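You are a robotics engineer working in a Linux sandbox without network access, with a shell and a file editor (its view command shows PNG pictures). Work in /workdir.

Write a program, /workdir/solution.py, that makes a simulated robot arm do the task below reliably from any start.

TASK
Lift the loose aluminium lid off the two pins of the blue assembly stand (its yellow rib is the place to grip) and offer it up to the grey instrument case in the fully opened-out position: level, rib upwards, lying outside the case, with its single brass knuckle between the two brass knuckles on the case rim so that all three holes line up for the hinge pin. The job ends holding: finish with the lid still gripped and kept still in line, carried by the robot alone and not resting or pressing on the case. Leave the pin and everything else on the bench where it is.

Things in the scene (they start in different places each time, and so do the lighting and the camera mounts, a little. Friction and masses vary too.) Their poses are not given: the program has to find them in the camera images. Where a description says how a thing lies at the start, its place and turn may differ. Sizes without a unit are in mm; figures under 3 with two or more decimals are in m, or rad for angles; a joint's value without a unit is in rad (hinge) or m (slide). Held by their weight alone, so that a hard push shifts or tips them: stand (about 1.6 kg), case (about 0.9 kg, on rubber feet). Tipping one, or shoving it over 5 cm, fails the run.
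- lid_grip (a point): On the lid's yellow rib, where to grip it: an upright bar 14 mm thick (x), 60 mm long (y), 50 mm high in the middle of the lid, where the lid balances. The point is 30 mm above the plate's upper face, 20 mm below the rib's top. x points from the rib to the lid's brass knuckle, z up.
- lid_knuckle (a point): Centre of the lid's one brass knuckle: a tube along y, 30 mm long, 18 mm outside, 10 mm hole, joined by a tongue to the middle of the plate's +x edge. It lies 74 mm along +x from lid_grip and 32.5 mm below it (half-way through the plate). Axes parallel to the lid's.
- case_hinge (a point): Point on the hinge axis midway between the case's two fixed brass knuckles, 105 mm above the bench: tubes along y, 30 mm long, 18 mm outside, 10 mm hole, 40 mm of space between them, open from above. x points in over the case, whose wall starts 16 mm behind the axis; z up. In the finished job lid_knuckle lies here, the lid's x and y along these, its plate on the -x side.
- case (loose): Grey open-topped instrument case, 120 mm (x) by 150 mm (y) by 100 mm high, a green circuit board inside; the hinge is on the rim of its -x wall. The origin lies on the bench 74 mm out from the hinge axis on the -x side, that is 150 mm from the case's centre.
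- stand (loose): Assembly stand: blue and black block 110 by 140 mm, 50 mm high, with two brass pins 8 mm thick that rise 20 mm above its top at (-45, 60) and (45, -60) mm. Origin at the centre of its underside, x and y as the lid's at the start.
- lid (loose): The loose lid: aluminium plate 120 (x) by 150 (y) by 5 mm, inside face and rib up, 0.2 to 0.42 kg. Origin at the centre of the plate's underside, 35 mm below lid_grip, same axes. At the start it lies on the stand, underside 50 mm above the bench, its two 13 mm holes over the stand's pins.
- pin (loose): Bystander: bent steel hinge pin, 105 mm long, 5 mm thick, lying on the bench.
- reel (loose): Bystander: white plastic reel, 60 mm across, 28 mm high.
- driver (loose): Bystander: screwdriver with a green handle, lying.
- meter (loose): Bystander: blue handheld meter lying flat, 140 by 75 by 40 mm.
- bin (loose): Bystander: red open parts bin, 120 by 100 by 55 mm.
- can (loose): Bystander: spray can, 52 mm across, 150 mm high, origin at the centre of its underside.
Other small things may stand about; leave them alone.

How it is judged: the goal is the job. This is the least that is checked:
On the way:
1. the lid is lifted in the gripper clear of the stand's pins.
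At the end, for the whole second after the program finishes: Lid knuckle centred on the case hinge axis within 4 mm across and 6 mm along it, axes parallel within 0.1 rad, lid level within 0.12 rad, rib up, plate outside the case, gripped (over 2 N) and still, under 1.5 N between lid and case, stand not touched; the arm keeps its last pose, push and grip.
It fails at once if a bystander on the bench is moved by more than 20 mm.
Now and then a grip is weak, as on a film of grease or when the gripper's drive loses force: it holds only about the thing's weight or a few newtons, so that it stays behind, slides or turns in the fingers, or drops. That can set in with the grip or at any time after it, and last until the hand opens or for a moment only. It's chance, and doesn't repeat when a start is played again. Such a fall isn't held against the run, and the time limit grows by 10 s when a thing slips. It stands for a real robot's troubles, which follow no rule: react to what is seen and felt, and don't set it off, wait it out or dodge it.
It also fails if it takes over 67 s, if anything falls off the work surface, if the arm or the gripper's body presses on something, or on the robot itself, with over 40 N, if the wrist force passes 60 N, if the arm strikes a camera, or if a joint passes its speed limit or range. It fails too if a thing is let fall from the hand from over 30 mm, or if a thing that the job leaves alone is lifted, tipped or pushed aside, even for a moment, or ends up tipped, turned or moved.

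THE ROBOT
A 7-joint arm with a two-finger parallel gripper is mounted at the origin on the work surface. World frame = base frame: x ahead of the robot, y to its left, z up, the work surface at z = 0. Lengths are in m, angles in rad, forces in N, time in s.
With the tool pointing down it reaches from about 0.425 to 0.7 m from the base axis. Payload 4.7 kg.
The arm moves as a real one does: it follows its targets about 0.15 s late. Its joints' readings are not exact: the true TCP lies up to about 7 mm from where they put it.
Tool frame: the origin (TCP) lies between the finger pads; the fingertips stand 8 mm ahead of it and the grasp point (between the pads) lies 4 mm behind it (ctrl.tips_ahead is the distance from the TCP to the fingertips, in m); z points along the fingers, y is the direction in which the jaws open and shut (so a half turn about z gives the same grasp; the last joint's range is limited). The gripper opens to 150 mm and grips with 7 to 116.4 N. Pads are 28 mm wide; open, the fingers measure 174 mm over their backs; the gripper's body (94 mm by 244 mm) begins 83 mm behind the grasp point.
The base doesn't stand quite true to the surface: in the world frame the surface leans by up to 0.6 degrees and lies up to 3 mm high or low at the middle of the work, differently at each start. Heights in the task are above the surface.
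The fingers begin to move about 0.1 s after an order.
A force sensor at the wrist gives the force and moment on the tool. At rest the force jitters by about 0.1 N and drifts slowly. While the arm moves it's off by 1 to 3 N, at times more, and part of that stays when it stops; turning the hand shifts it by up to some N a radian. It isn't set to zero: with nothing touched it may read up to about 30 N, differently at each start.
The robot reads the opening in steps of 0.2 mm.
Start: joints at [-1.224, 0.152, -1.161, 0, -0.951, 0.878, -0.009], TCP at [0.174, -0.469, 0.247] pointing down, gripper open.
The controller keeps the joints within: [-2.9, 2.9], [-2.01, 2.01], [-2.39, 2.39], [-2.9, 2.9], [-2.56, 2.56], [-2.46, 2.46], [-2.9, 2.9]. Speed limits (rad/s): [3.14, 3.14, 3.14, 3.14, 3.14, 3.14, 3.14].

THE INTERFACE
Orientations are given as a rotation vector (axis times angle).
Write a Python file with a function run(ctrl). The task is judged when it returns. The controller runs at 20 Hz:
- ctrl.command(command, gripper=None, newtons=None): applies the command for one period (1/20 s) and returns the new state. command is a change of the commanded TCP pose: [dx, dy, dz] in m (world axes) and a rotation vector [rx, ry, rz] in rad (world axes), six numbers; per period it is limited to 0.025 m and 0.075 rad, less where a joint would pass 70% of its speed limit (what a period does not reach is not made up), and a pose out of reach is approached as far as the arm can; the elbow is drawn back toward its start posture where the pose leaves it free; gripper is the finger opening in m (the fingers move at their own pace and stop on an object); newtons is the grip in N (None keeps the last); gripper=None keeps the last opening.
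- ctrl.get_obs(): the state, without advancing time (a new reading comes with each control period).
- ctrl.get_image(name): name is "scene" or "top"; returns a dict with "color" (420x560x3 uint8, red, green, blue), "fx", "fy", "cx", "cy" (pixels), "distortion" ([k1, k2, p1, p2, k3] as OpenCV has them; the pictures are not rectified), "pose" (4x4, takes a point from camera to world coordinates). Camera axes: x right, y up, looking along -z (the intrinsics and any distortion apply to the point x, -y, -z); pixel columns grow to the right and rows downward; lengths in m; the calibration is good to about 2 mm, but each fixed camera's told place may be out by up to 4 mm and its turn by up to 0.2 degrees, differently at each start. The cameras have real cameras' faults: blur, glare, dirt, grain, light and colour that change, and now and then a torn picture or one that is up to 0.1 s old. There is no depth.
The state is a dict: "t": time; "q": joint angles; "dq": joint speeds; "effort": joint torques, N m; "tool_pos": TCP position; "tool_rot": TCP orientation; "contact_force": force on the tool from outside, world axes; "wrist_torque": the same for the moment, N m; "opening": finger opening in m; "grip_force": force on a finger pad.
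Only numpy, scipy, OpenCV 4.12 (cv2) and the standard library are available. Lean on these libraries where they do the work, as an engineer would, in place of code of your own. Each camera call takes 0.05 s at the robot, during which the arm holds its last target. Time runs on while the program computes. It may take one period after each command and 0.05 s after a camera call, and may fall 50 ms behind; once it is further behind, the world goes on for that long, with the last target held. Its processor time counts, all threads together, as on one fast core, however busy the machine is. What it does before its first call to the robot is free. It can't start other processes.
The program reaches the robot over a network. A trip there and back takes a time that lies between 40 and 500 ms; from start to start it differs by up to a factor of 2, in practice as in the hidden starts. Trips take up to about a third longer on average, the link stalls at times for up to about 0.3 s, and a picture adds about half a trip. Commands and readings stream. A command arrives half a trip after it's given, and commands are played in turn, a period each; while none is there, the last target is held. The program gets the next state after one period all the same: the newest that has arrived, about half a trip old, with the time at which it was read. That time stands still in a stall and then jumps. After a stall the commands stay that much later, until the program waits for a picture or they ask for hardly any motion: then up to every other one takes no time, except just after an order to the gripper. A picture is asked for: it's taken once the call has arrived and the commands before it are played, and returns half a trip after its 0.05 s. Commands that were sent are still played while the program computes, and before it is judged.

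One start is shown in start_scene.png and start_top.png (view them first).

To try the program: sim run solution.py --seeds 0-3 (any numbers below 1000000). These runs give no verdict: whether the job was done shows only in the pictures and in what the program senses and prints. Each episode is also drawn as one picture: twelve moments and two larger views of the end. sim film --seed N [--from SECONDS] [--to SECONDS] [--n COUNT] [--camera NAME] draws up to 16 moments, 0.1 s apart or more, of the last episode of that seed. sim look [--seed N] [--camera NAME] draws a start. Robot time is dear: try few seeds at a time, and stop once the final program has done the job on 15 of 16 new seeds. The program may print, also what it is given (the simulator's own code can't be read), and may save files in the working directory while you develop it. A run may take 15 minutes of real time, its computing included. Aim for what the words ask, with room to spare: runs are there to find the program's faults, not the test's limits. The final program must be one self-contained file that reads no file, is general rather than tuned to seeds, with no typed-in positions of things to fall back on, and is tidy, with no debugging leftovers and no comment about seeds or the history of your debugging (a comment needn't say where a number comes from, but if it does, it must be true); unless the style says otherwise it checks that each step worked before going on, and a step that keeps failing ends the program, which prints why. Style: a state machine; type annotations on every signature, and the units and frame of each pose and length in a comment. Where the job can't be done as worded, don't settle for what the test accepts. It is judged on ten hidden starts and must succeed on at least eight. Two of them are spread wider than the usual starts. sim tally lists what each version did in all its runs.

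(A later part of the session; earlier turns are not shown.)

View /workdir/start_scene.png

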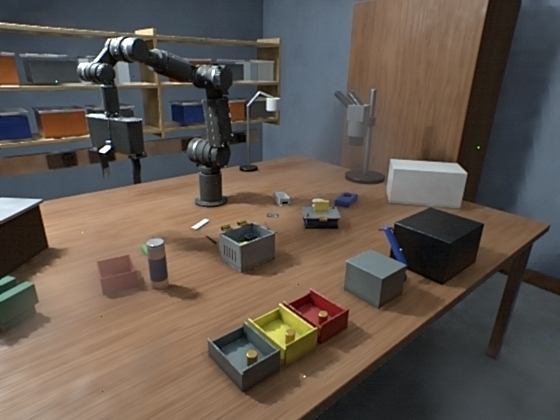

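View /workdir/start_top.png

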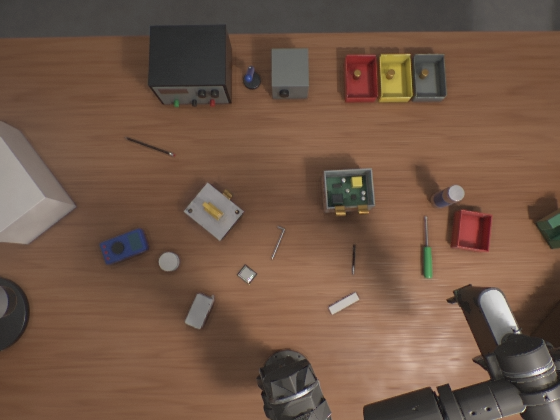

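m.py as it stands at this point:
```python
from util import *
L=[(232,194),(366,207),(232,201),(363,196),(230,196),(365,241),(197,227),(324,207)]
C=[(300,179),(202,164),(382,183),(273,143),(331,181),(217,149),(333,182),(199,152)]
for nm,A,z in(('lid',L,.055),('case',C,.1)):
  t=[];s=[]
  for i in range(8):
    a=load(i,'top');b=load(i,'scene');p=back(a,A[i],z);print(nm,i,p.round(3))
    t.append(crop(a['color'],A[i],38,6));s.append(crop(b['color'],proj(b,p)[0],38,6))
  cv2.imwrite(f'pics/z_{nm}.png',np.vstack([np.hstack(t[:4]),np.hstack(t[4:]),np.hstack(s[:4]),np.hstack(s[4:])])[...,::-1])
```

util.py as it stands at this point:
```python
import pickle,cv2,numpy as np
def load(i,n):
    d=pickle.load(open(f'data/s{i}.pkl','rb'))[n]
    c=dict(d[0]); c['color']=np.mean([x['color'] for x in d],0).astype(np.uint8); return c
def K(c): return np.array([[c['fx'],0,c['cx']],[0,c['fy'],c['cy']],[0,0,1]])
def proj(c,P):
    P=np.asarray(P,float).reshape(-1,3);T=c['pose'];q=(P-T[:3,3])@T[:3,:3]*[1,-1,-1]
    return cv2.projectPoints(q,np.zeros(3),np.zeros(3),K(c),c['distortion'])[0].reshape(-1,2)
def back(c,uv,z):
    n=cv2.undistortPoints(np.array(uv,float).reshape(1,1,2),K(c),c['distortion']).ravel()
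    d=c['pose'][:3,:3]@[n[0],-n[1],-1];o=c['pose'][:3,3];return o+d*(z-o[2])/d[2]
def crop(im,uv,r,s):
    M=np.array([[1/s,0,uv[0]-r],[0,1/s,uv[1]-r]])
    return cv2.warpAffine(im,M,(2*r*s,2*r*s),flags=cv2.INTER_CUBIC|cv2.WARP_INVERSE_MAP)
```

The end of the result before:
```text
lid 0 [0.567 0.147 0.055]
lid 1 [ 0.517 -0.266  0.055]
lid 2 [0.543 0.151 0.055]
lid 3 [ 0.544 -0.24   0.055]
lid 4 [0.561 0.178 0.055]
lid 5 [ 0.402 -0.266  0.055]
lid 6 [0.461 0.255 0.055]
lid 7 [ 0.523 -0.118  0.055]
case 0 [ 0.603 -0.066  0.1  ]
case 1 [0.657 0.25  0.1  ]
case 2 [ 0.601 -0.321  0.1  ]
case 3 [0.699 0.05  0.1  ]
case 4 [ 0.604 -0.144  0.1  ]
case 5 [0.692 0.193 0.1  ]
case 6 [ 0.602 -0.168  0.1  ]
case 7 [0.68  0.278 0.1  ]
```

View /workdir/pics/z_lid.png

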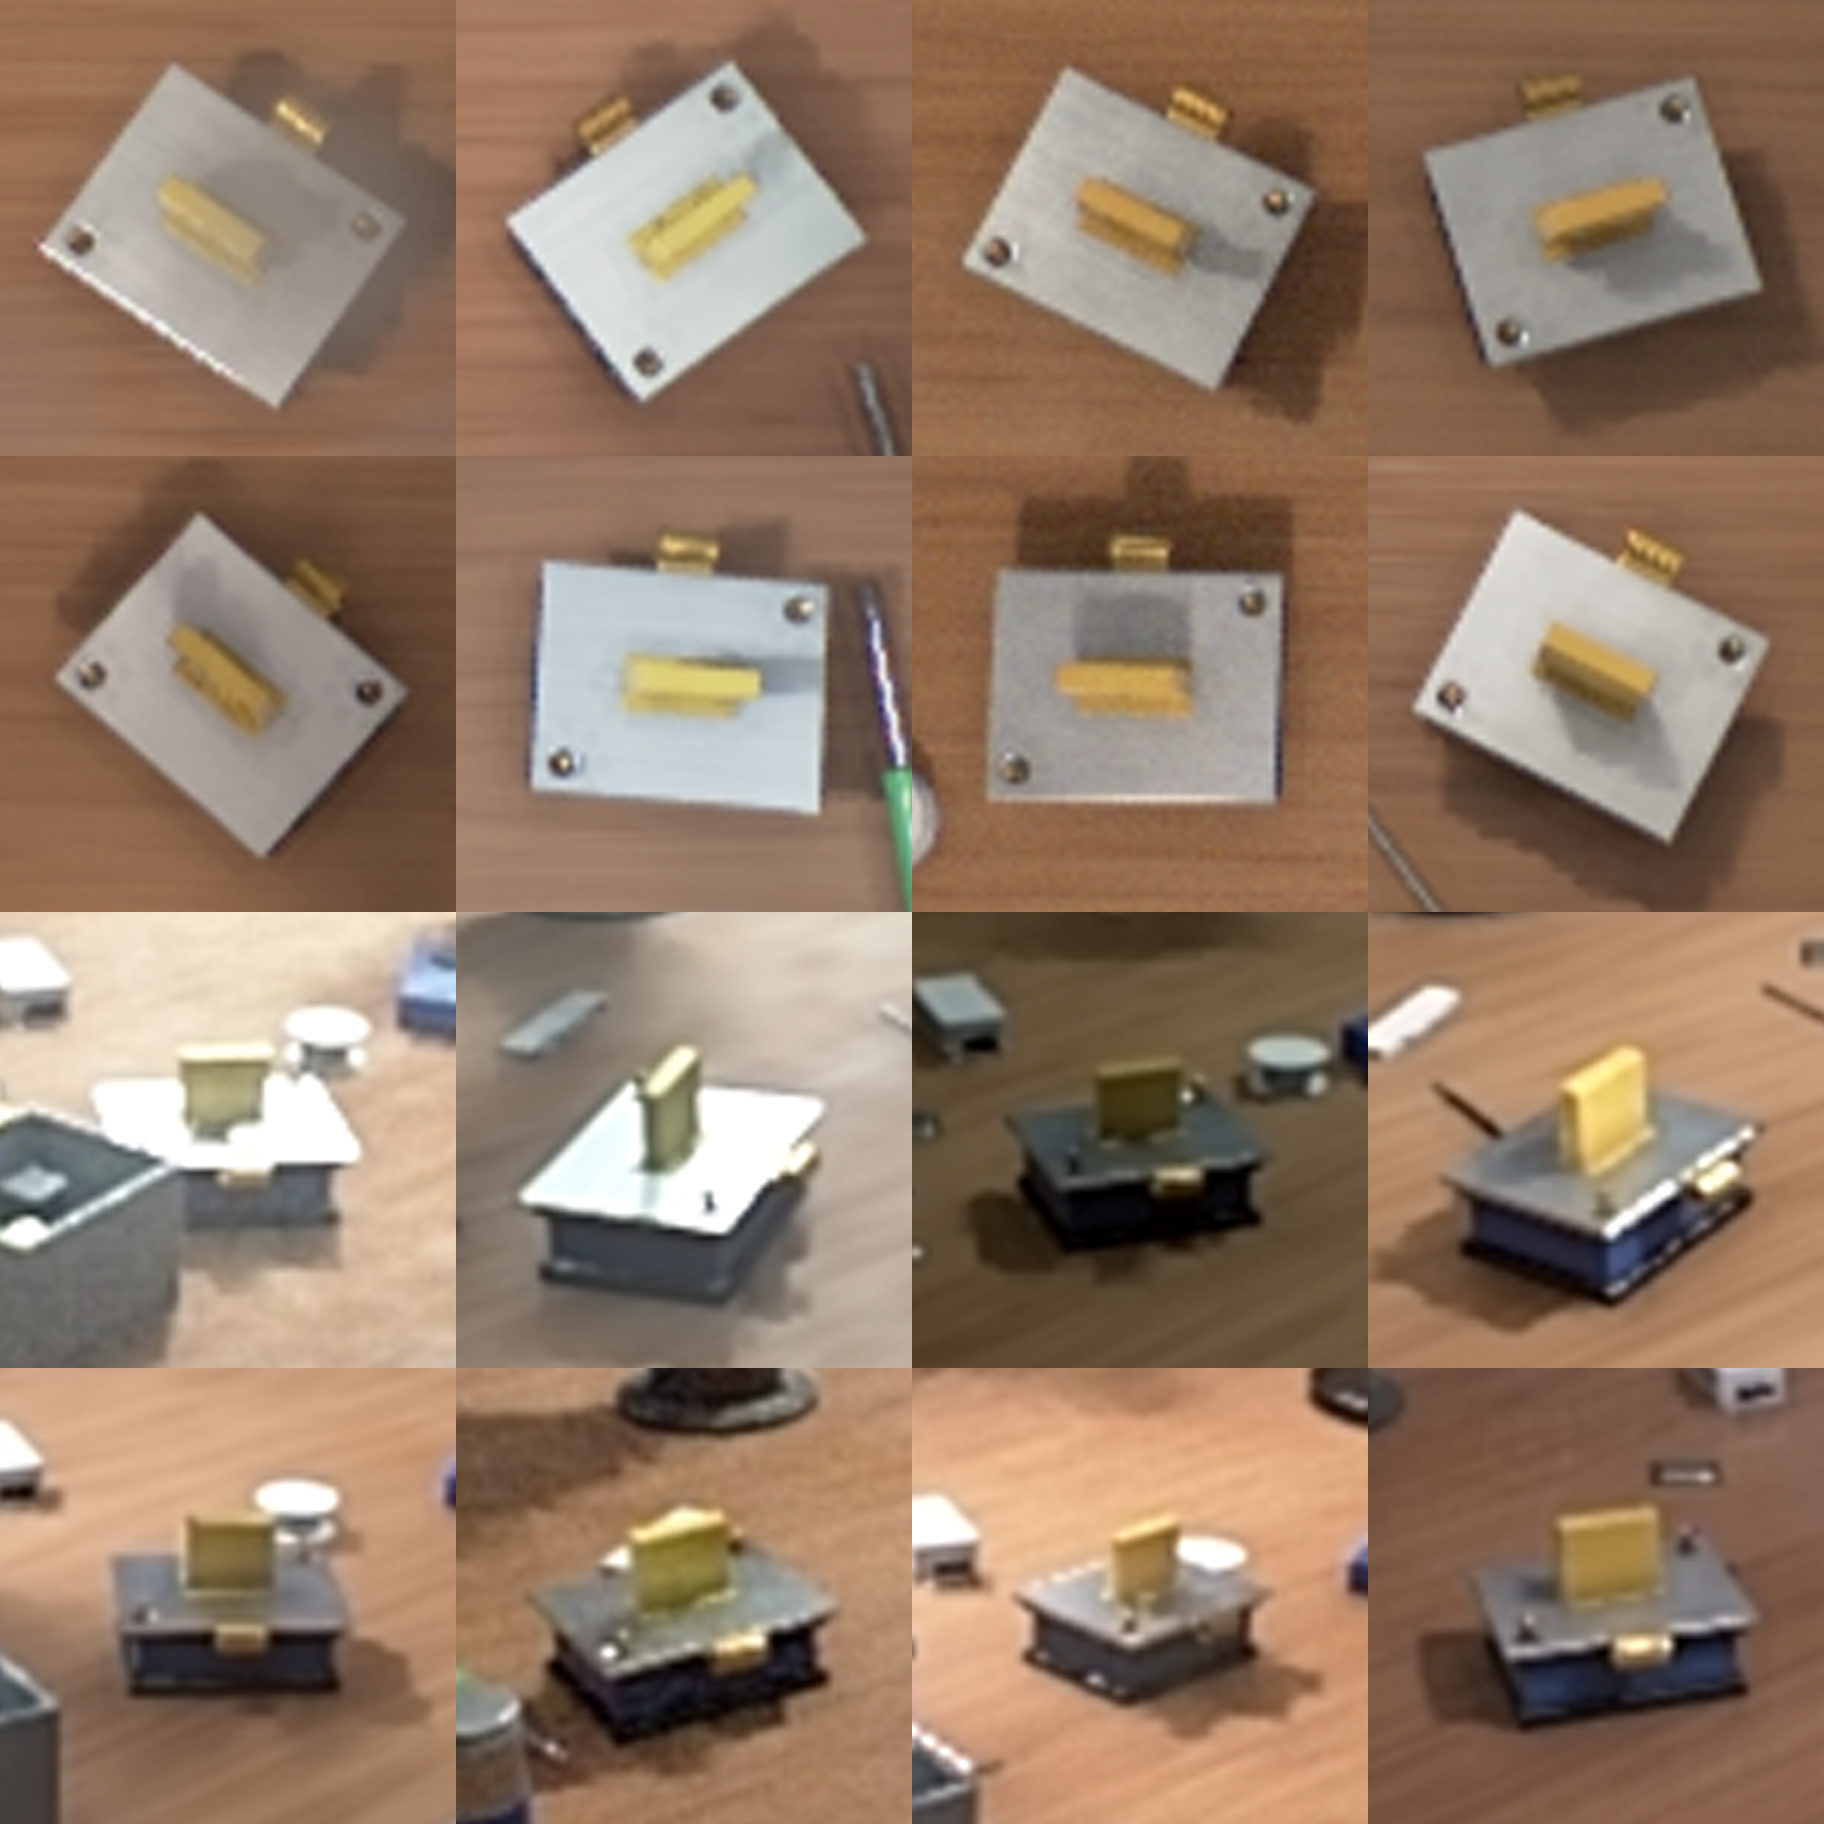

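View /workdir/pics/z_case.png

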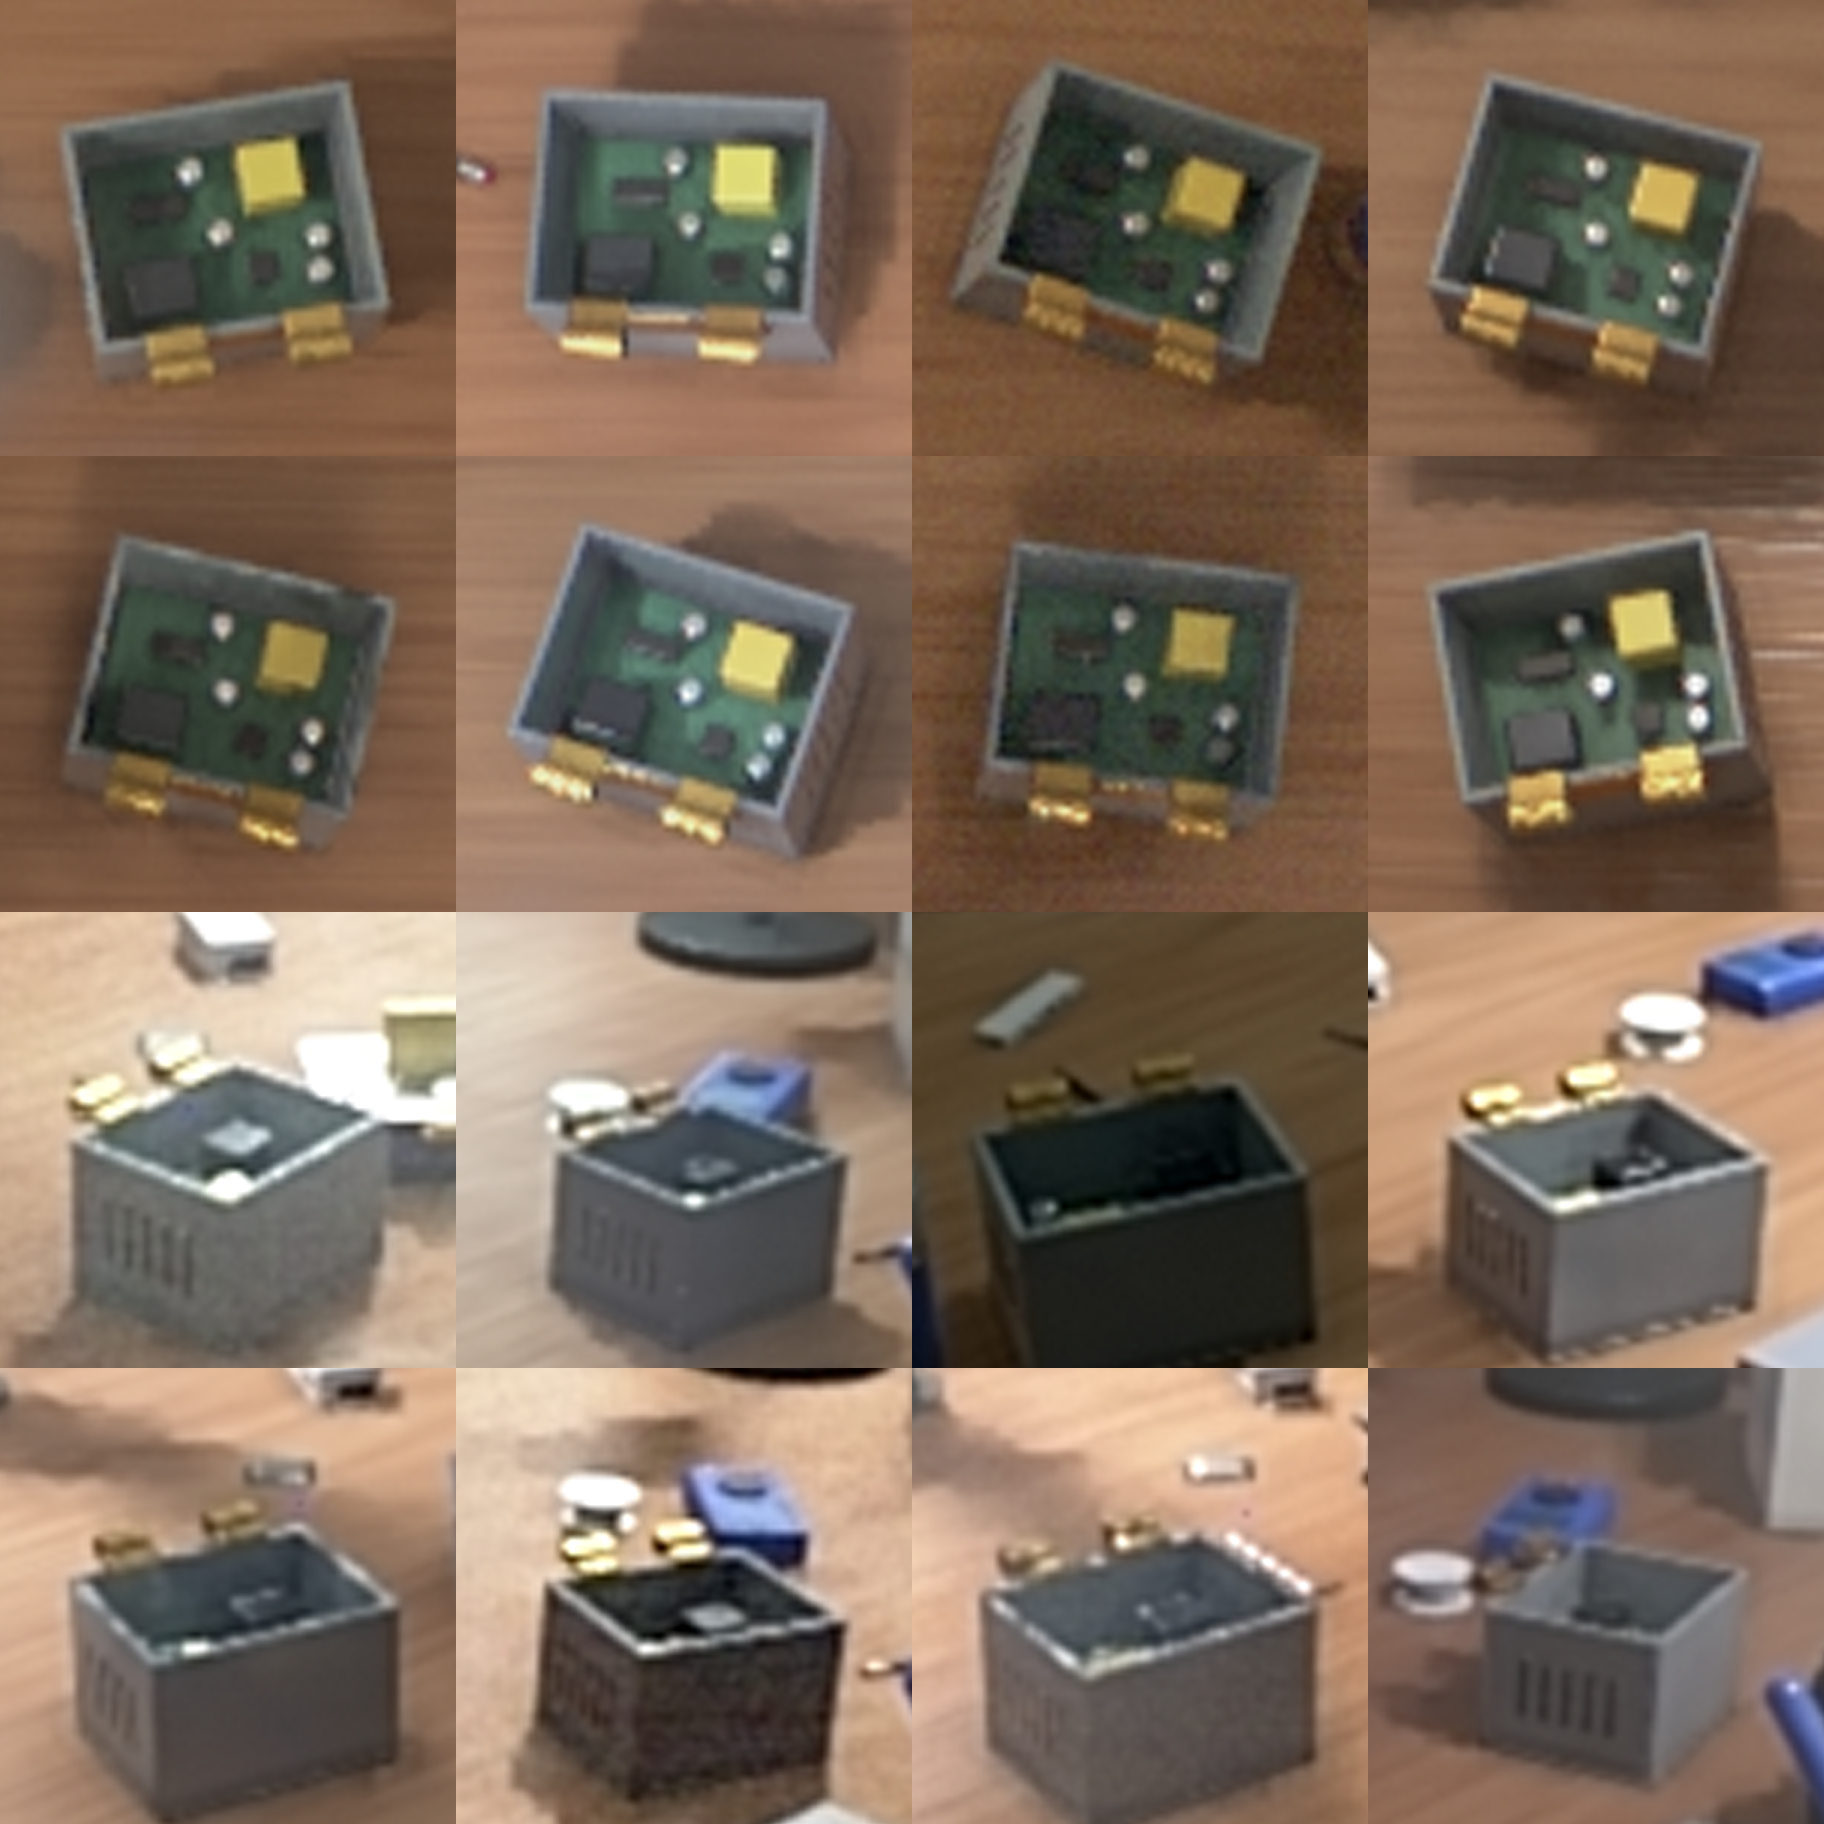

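```bash
cd /workdir; cat > vis.py <<'E'
from __future__ import annotations
from dataclasses import dataclass
import cv2, numpy as np
from scipy.ndimage import map_coordinates, uniform_filter1d
from scipy.optimize import least_squares
from scipy.spatial.transform import Rotation
cv2.setNumThreads(1)
class View:
    def __init__(s, shots):
        c=shots[0]
        s.rgb=np.median([x['color'] for x in shots],0).astype(np.float32)
        s.K=np.array([[c['fx'],0,c['cx']],[0,c['fy'],c['cy']],[0,0,1]]);s.D=np.asarray(c['distortion'],float)
        T=np.asarray(c['pose']);s.eye=T[:3,3];s.axes=T[:3,:3]*[1,-1,-1]
    def project(s,P):
        q=(np.reshape(P,(-1,3))-s.eye)@s.axes
        return cv2.projectPoints(q,np.zeros(3),np.zeros(3),s.K,s.D)[0].reshape(*np.shape(P)[:-1],2)
CELL=.004
XS=np.arange(.15,.92,CELL);YS=np.arange(-.64,.64,CELL)
def classes(view,z):
    g=np.stack([*np.meshgrid(XS,YS,indexing='ij'),np.full((len(XS),len(YS)),z)],-1)
    im=cv2.remap(cv2.GaussianBlur(view.rgb,(0,0),.6),view.project(g).astype(np.float32),None,cv2.INTER_LINEAR,borderMode=cv2.BORDER_REPLICATE)
    l=np.log(im+8);a=l[...,0]-l[...,1];b=l[...,1]-l[...,2]
    wood=np.median(a+b)
    grey=np.clip(1.6-2*np.abs(a+b)/wood,0,1)
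    yellow=np.clip((b-np.abs(a)-np.median(b-a)-.1)/.25,0,1)*(a>-.1)
    green=np.clip(-a/.15,0,1)*np.clip(b/.1,0,1)
    return np.dstack([grey,yellow,green]).astype(np.float32)
def box(x,y,x0,x1,hy): return (x>x0)&(x<x1)&(np.abs(y)<hy)
def lid_pattern(x,y):
    rib=box(x,y,-.012,.012,.032);kn=box(x,y,.06,.083,.015)
    return np.dstack([box(x,y,-.06,.06,.075)&~rib,2*(rib|kn),0*x])
def case_pattern(x,y):
    kn=box(x,np.abs(y)-.035,-.085,-.056,.015)
    return np.dstack([box(x,y,-.06,.06,.075)&~kn,2*kn,.6*box(x,y,-.055,.04,.06)])
def search(view,z,pattern):
    im=classes(view,z);im[...,1]*=2;n=24;u=np.arange(-n,n+1)*CELL;X,Y=np.meshgrid(u,u,indexing='ij');best=(-1,);sc=[]
    for yaw in np.radians(np.arange(-180,180,7.5)):
        c,s=np.cos(yaw),np.sin(yaw)
        t=pattern(c*X+s*Y,c*Y-s*X).astype(np.float32)
        _,v,_,(j,i)=cv2.minMaxLoc(cv2.matchTemplate(im,t,cv2.TM_CCOEFF_NORMED))
        best=max(best,(v,XS[i+n],YS[j+n],yaw));sc.append((v,XS[i+n],YS[j+n],yaw))
    alt=max(s for s in sc if np.cos(s[3]-best[3])<.5)
    return best,alt[0]
E
cat > m.py <<'E'
from vis import *
import pickle,time
o=[]
for i in range(8):
    v=View(pickle.load(open(f'data/s{i}.pkl','rb'))['top']);t=time.process_time()
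    a=search(v,.055,lid_pattern);b=search(v,.1,case_pattern)
    print(i,np.round(a[0],3),round(a[1],3),np.round(b[0],3),round(b[1],3),time.process_time()-t)
    o.append(classes(v,.08)[::-1,::-1][...,[0,2,1]]*255)
cv2.imwrite('pics/t.png',cv2.resize(np.vstack([np.hstack(o[i*2:i*2+2]) for i in range(4)]),None,fx=2,fy=2))
E
python3 m.py; sim film --seed 0 --camera foo
```

View /workdir/pics/t.png

```text
0 [ 0.723  0.566  0.152 -0.654] 0.7 [ 0.703  0.614 -0.064  0.131] 0.525 0.8553259880000001
1 [ 0.864  0.518 -0.268  0.654] 0.806 [ 0.633  0.67   0.252 -0.131] 0.5 0.8472529919999998
2 [ 0.863  0.542  0.152 -0.393] 0.791 [ 0.626  0.614 -0.328 -0.262] 0.518 0.8163997780000001
3 [ 0.874  0.55  -0.24   0.393] 0.8 [ 0.697  0.71   0.048 -0.262] 0.506 0.8088034820000001
4 [ 0.893  0.562  0.176 -0.654] 0.798 [ 0.703  0.614 -0.148 -0.262] 0.496 0.8054074379999996
5 [ 0.878  0.402 -0.264 -0.131] 0.799 [ 0.619  0.702  0.188 -0.393] 0.503 0.7841957329999998
6 [0.869 0.462 0.26  0.   ] 0.792 [ 0.681  0.614 -0.172 -0.131] 0.497 0.8162360179999997
7 [ 0.879  0.53  -0.116 -0.524] 0.78 [0.685 0.694 0.288 0.262] 0.511 0.8237582740000002
[ WARN:0@7.244] global loadsave.cpp:1063 imwrite_ Unsupported depth image for selected encoder is fallbacked to CV_8U.
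refused: cameras: scene, top
```

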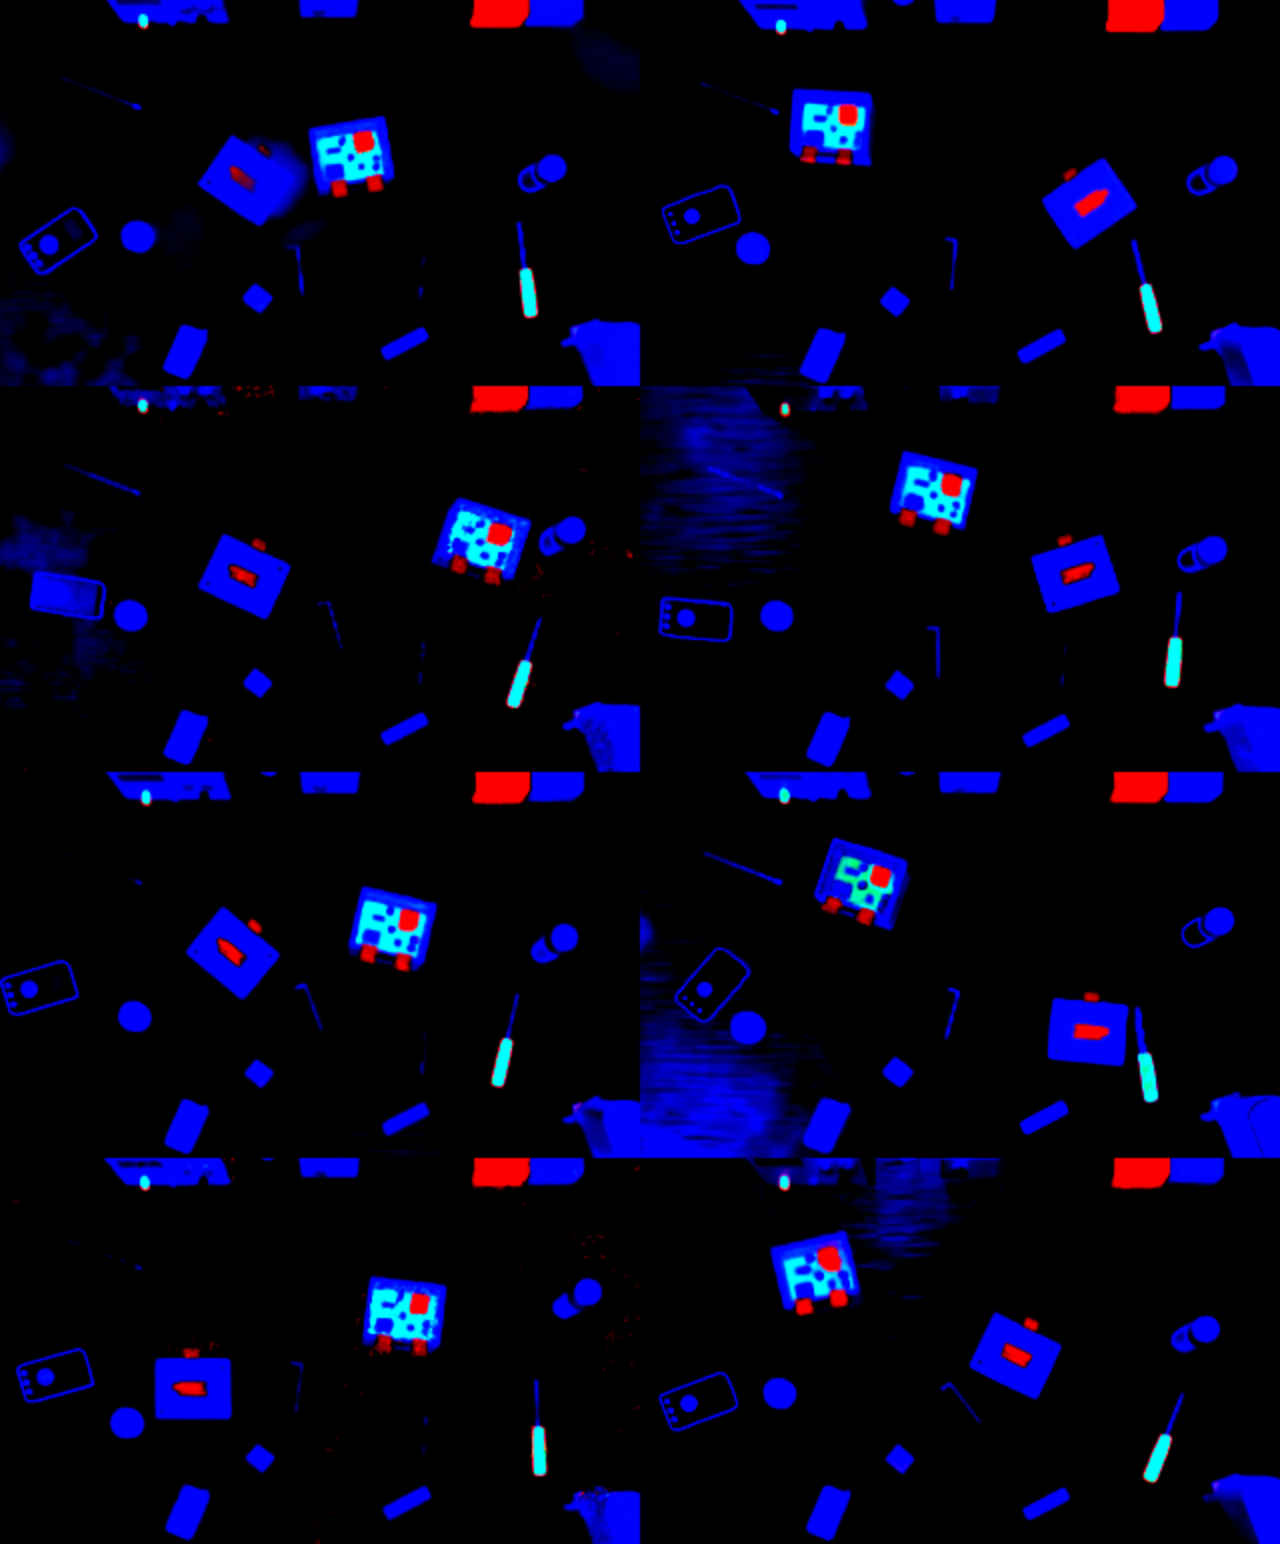

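```bash
cd /workdir; cat >> vis.py <<'E'
import itertools
def frame(p):
    return Rotation.from_euler('ZYX',[p[3],*(p[4:6] if len(p)>4 else (0,0))]).as_matrix(),np.array(p[:3])
def place(p,pts):
    R,t=frame(p);return pts@R.T+t
def corners(x0,x1,y0,y1,z0,z1): return np.array(list(itertools.product((x0,x1),(y0,y1),(z0,z1))))
def outline(view,p,pts,step=.015):
    ring=pts[cv2.convexHull(view.project(place(p,pts)).astype(np.float32),returnPoints=False).ravel()]
    out=[]
    for a,b in zip(ring,np.roll(ring,-1,0)):
        n=int(np.linalg.norm(np.subtract(*view.project(place(p,np.array([a,b])))))/5)
        if n: out.append(a+(b-a)*np.linspace(0,1,5*n+4)[2:-2].reshape(n,5,1))
    return np.concatenate(out)
LID=corners(-.06,.06,-.075,.075,-.035,-.03)
CASE=corners(.016,.136,-.075,.075,-.101,-.005)
WL=np.eye(3)+np.outer([1,0,-1],[1,0,-1]);WC=np.array([[1.],[0],[-1]])
def fit(view,p,pts,W,free=(0,1,3)):
    p=np.array(p,float);free=list(free)
    for reach in (5,3,2,2):
        m=outline(view,p,pts);uv=view.project(place(p,m))
        t=uv[:,-1]-uv[:,0];n=np.c_[t[:,1],-t[:,0]]/np.linalg.norm(t,axis=1,keepdims=True)
        s=np.arange(-reach-1,reach+1.01,.1)
        g=uv[:,:,None]+s[:,None]*n[:,None,None]
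        prof=cv2.remap(view.rgb,g.reshape(-1,len(s),2).astype(np.float32),None,cv2.INTER_CUBIC).reshape(len(m),5,len(s),3).mean(1)@W
        st=np.linalg.norm(prof[:,20:]-prof[:,:-20],axis=2)
        k=st.argmax(1);tgt=uv[:,2]+s[k+10,None]*n
        def res(v):
            q=p.copy();q[free]=v
            return ((view.project(place(q,m[:,2]))-tgt)*n).sum(1)
        r=least_squares(res,p[free],loss='cauchy',f_scale=reach/6,x_scale='jac');p[free]=r.x
    return p,np.mean(np.abs(r.fun)<.7),tgt,r.fun
E
cat > m.py <<'E'
from vis import *
from util import crop
import pickle,time
np.set_printoptions(suppress=True,precision=4,linewidth=160)
o=[[],[]]
for i in range(8):
    sh=pickle.load(open(f'data/s{i}.pkl','rb'))['top'];v=View(sh)
    a=search(v,.055,lid_pattern)[0];b=search(v,.1,case_pattern)[0]
    for k,(p,M,W) in enumerate((([a[1],a[2],.085,a[3]],LID,WL),([b[1]-.076*np.cos(b[3]),b[2]-.076*np.sin(b[3]),.105,b[3]],CASE,WC))):
        p0=p;p,q,t,r=fit(v,p,M,W);print(i,k,p,round(q,2),np.median(r).round(2),np.std([fit(View([x]),p0,M,W)[0] for x in sh],0))
        c=v.project(place(p,M)).mean(0);im=crop(v.rgb.astype(np.uint8),c,38,6)
        f=lambda u:np.round((u-c+38)*6).astype(np.int32)
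        for u in t: cv2.circle(im,tuple(f(u).tolist()),2,(255,0,0),-1)
        B=[M,M[1::2]]+([corners(.065,.083,-.015,.015,-.0325,-.0325),corners(-.007,.007,-.03,.03,.02,.02)] if k==0 else [corners(-.009,.009,.02*s,.05*s,0,0) for s in(1,-1)])
        for b_ in B: cv2.polylines(im,[cv2.convexHull(f(v.project(place(p,b_))))],True,(0,255,255),1)
        o[k].append(im)
o=o[0]+o[1]
cv2.imwrite('pics/t.png',np.vstack([np.hstack(o[i*4:i*4+4]) for i in range(4)])[...,::-1])
E
python3 m.py
```

View /workdir/pics/t.png

```text
0 0 [ 0.5632  0.1503  0.085  -0.5972] 0.97 -0.22 [0.     0.     0.     0.0005]
0 1 [ 0.5352 -0.0764  0.105   0.1632] 0.82 -0.03 [0.     0.0002 0.     0.0016]
1 0 [ 0.5171 -0.2671  0.085   0.5997] 1.0 0.1 [0.     0.     0.     0.0002]
1 1 [ 0.5936  0.2589  0.105  -0.065 ] 0.84 -0.19 [0.0001 0.0001 0.     0.0011]
2 0 [ 0.5434  0.1517  0.085  -0.445 ] 1.0 -0.0 [0.    0.    0.    0.001]
2 1 [ 0.5393 -0.304   0.105  -0.3102] 0.8 -0.04 [0.0002 0.0002 0.     0.0028]
3 0 [ 0.5485 -0.2387  0.085   0.3058] 1.0 0.09 [0.0001 0.     0.     0.0005]
3 1 [ 0.6328  0.0683  0.105  -0.2364] 0.59 0.2 [0.     0.0002 0.     0.0017]
4 0 [ 0.5619  0.1771  0.085  -0.6952] 1.0 0.08 [0.     0.     0.     0.0003]
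4 1 [ 0.535  -0.1288  0.105  -0.2257] 0.82 -0.02 [0.     0.0001 0.     0.0008]
5 0 [ 0.4013 -0.2644  0.085  -0.0958] 1.0 0.2 [0.     0.     0.     0.0004]
5 1 [ 0.6276  0.218   0.105  -0.324 ] 0.74 -0.22 [0.     0.     0.     0.0002]
6 0 [ 0.4601  0.2588  0.085  -0.0033] 1.0 -0.15 [0.     0.     0.     0.0006]
6 1 [ 0.5335 -0.1618  0.105  -0.113 ] 0.79 0.18 [0.0001 0.0003 0.     0.0043]
7 0 [ 0.5285 -0.1157  0.085  -0.4546] 1.0 0.01 [0.     0.     0.     0.0003]
7 1 [0.6155 0.2667 0.105  0.2301] 0.74 0.21 [0.0001 0.0001 0.     0.0009]
```

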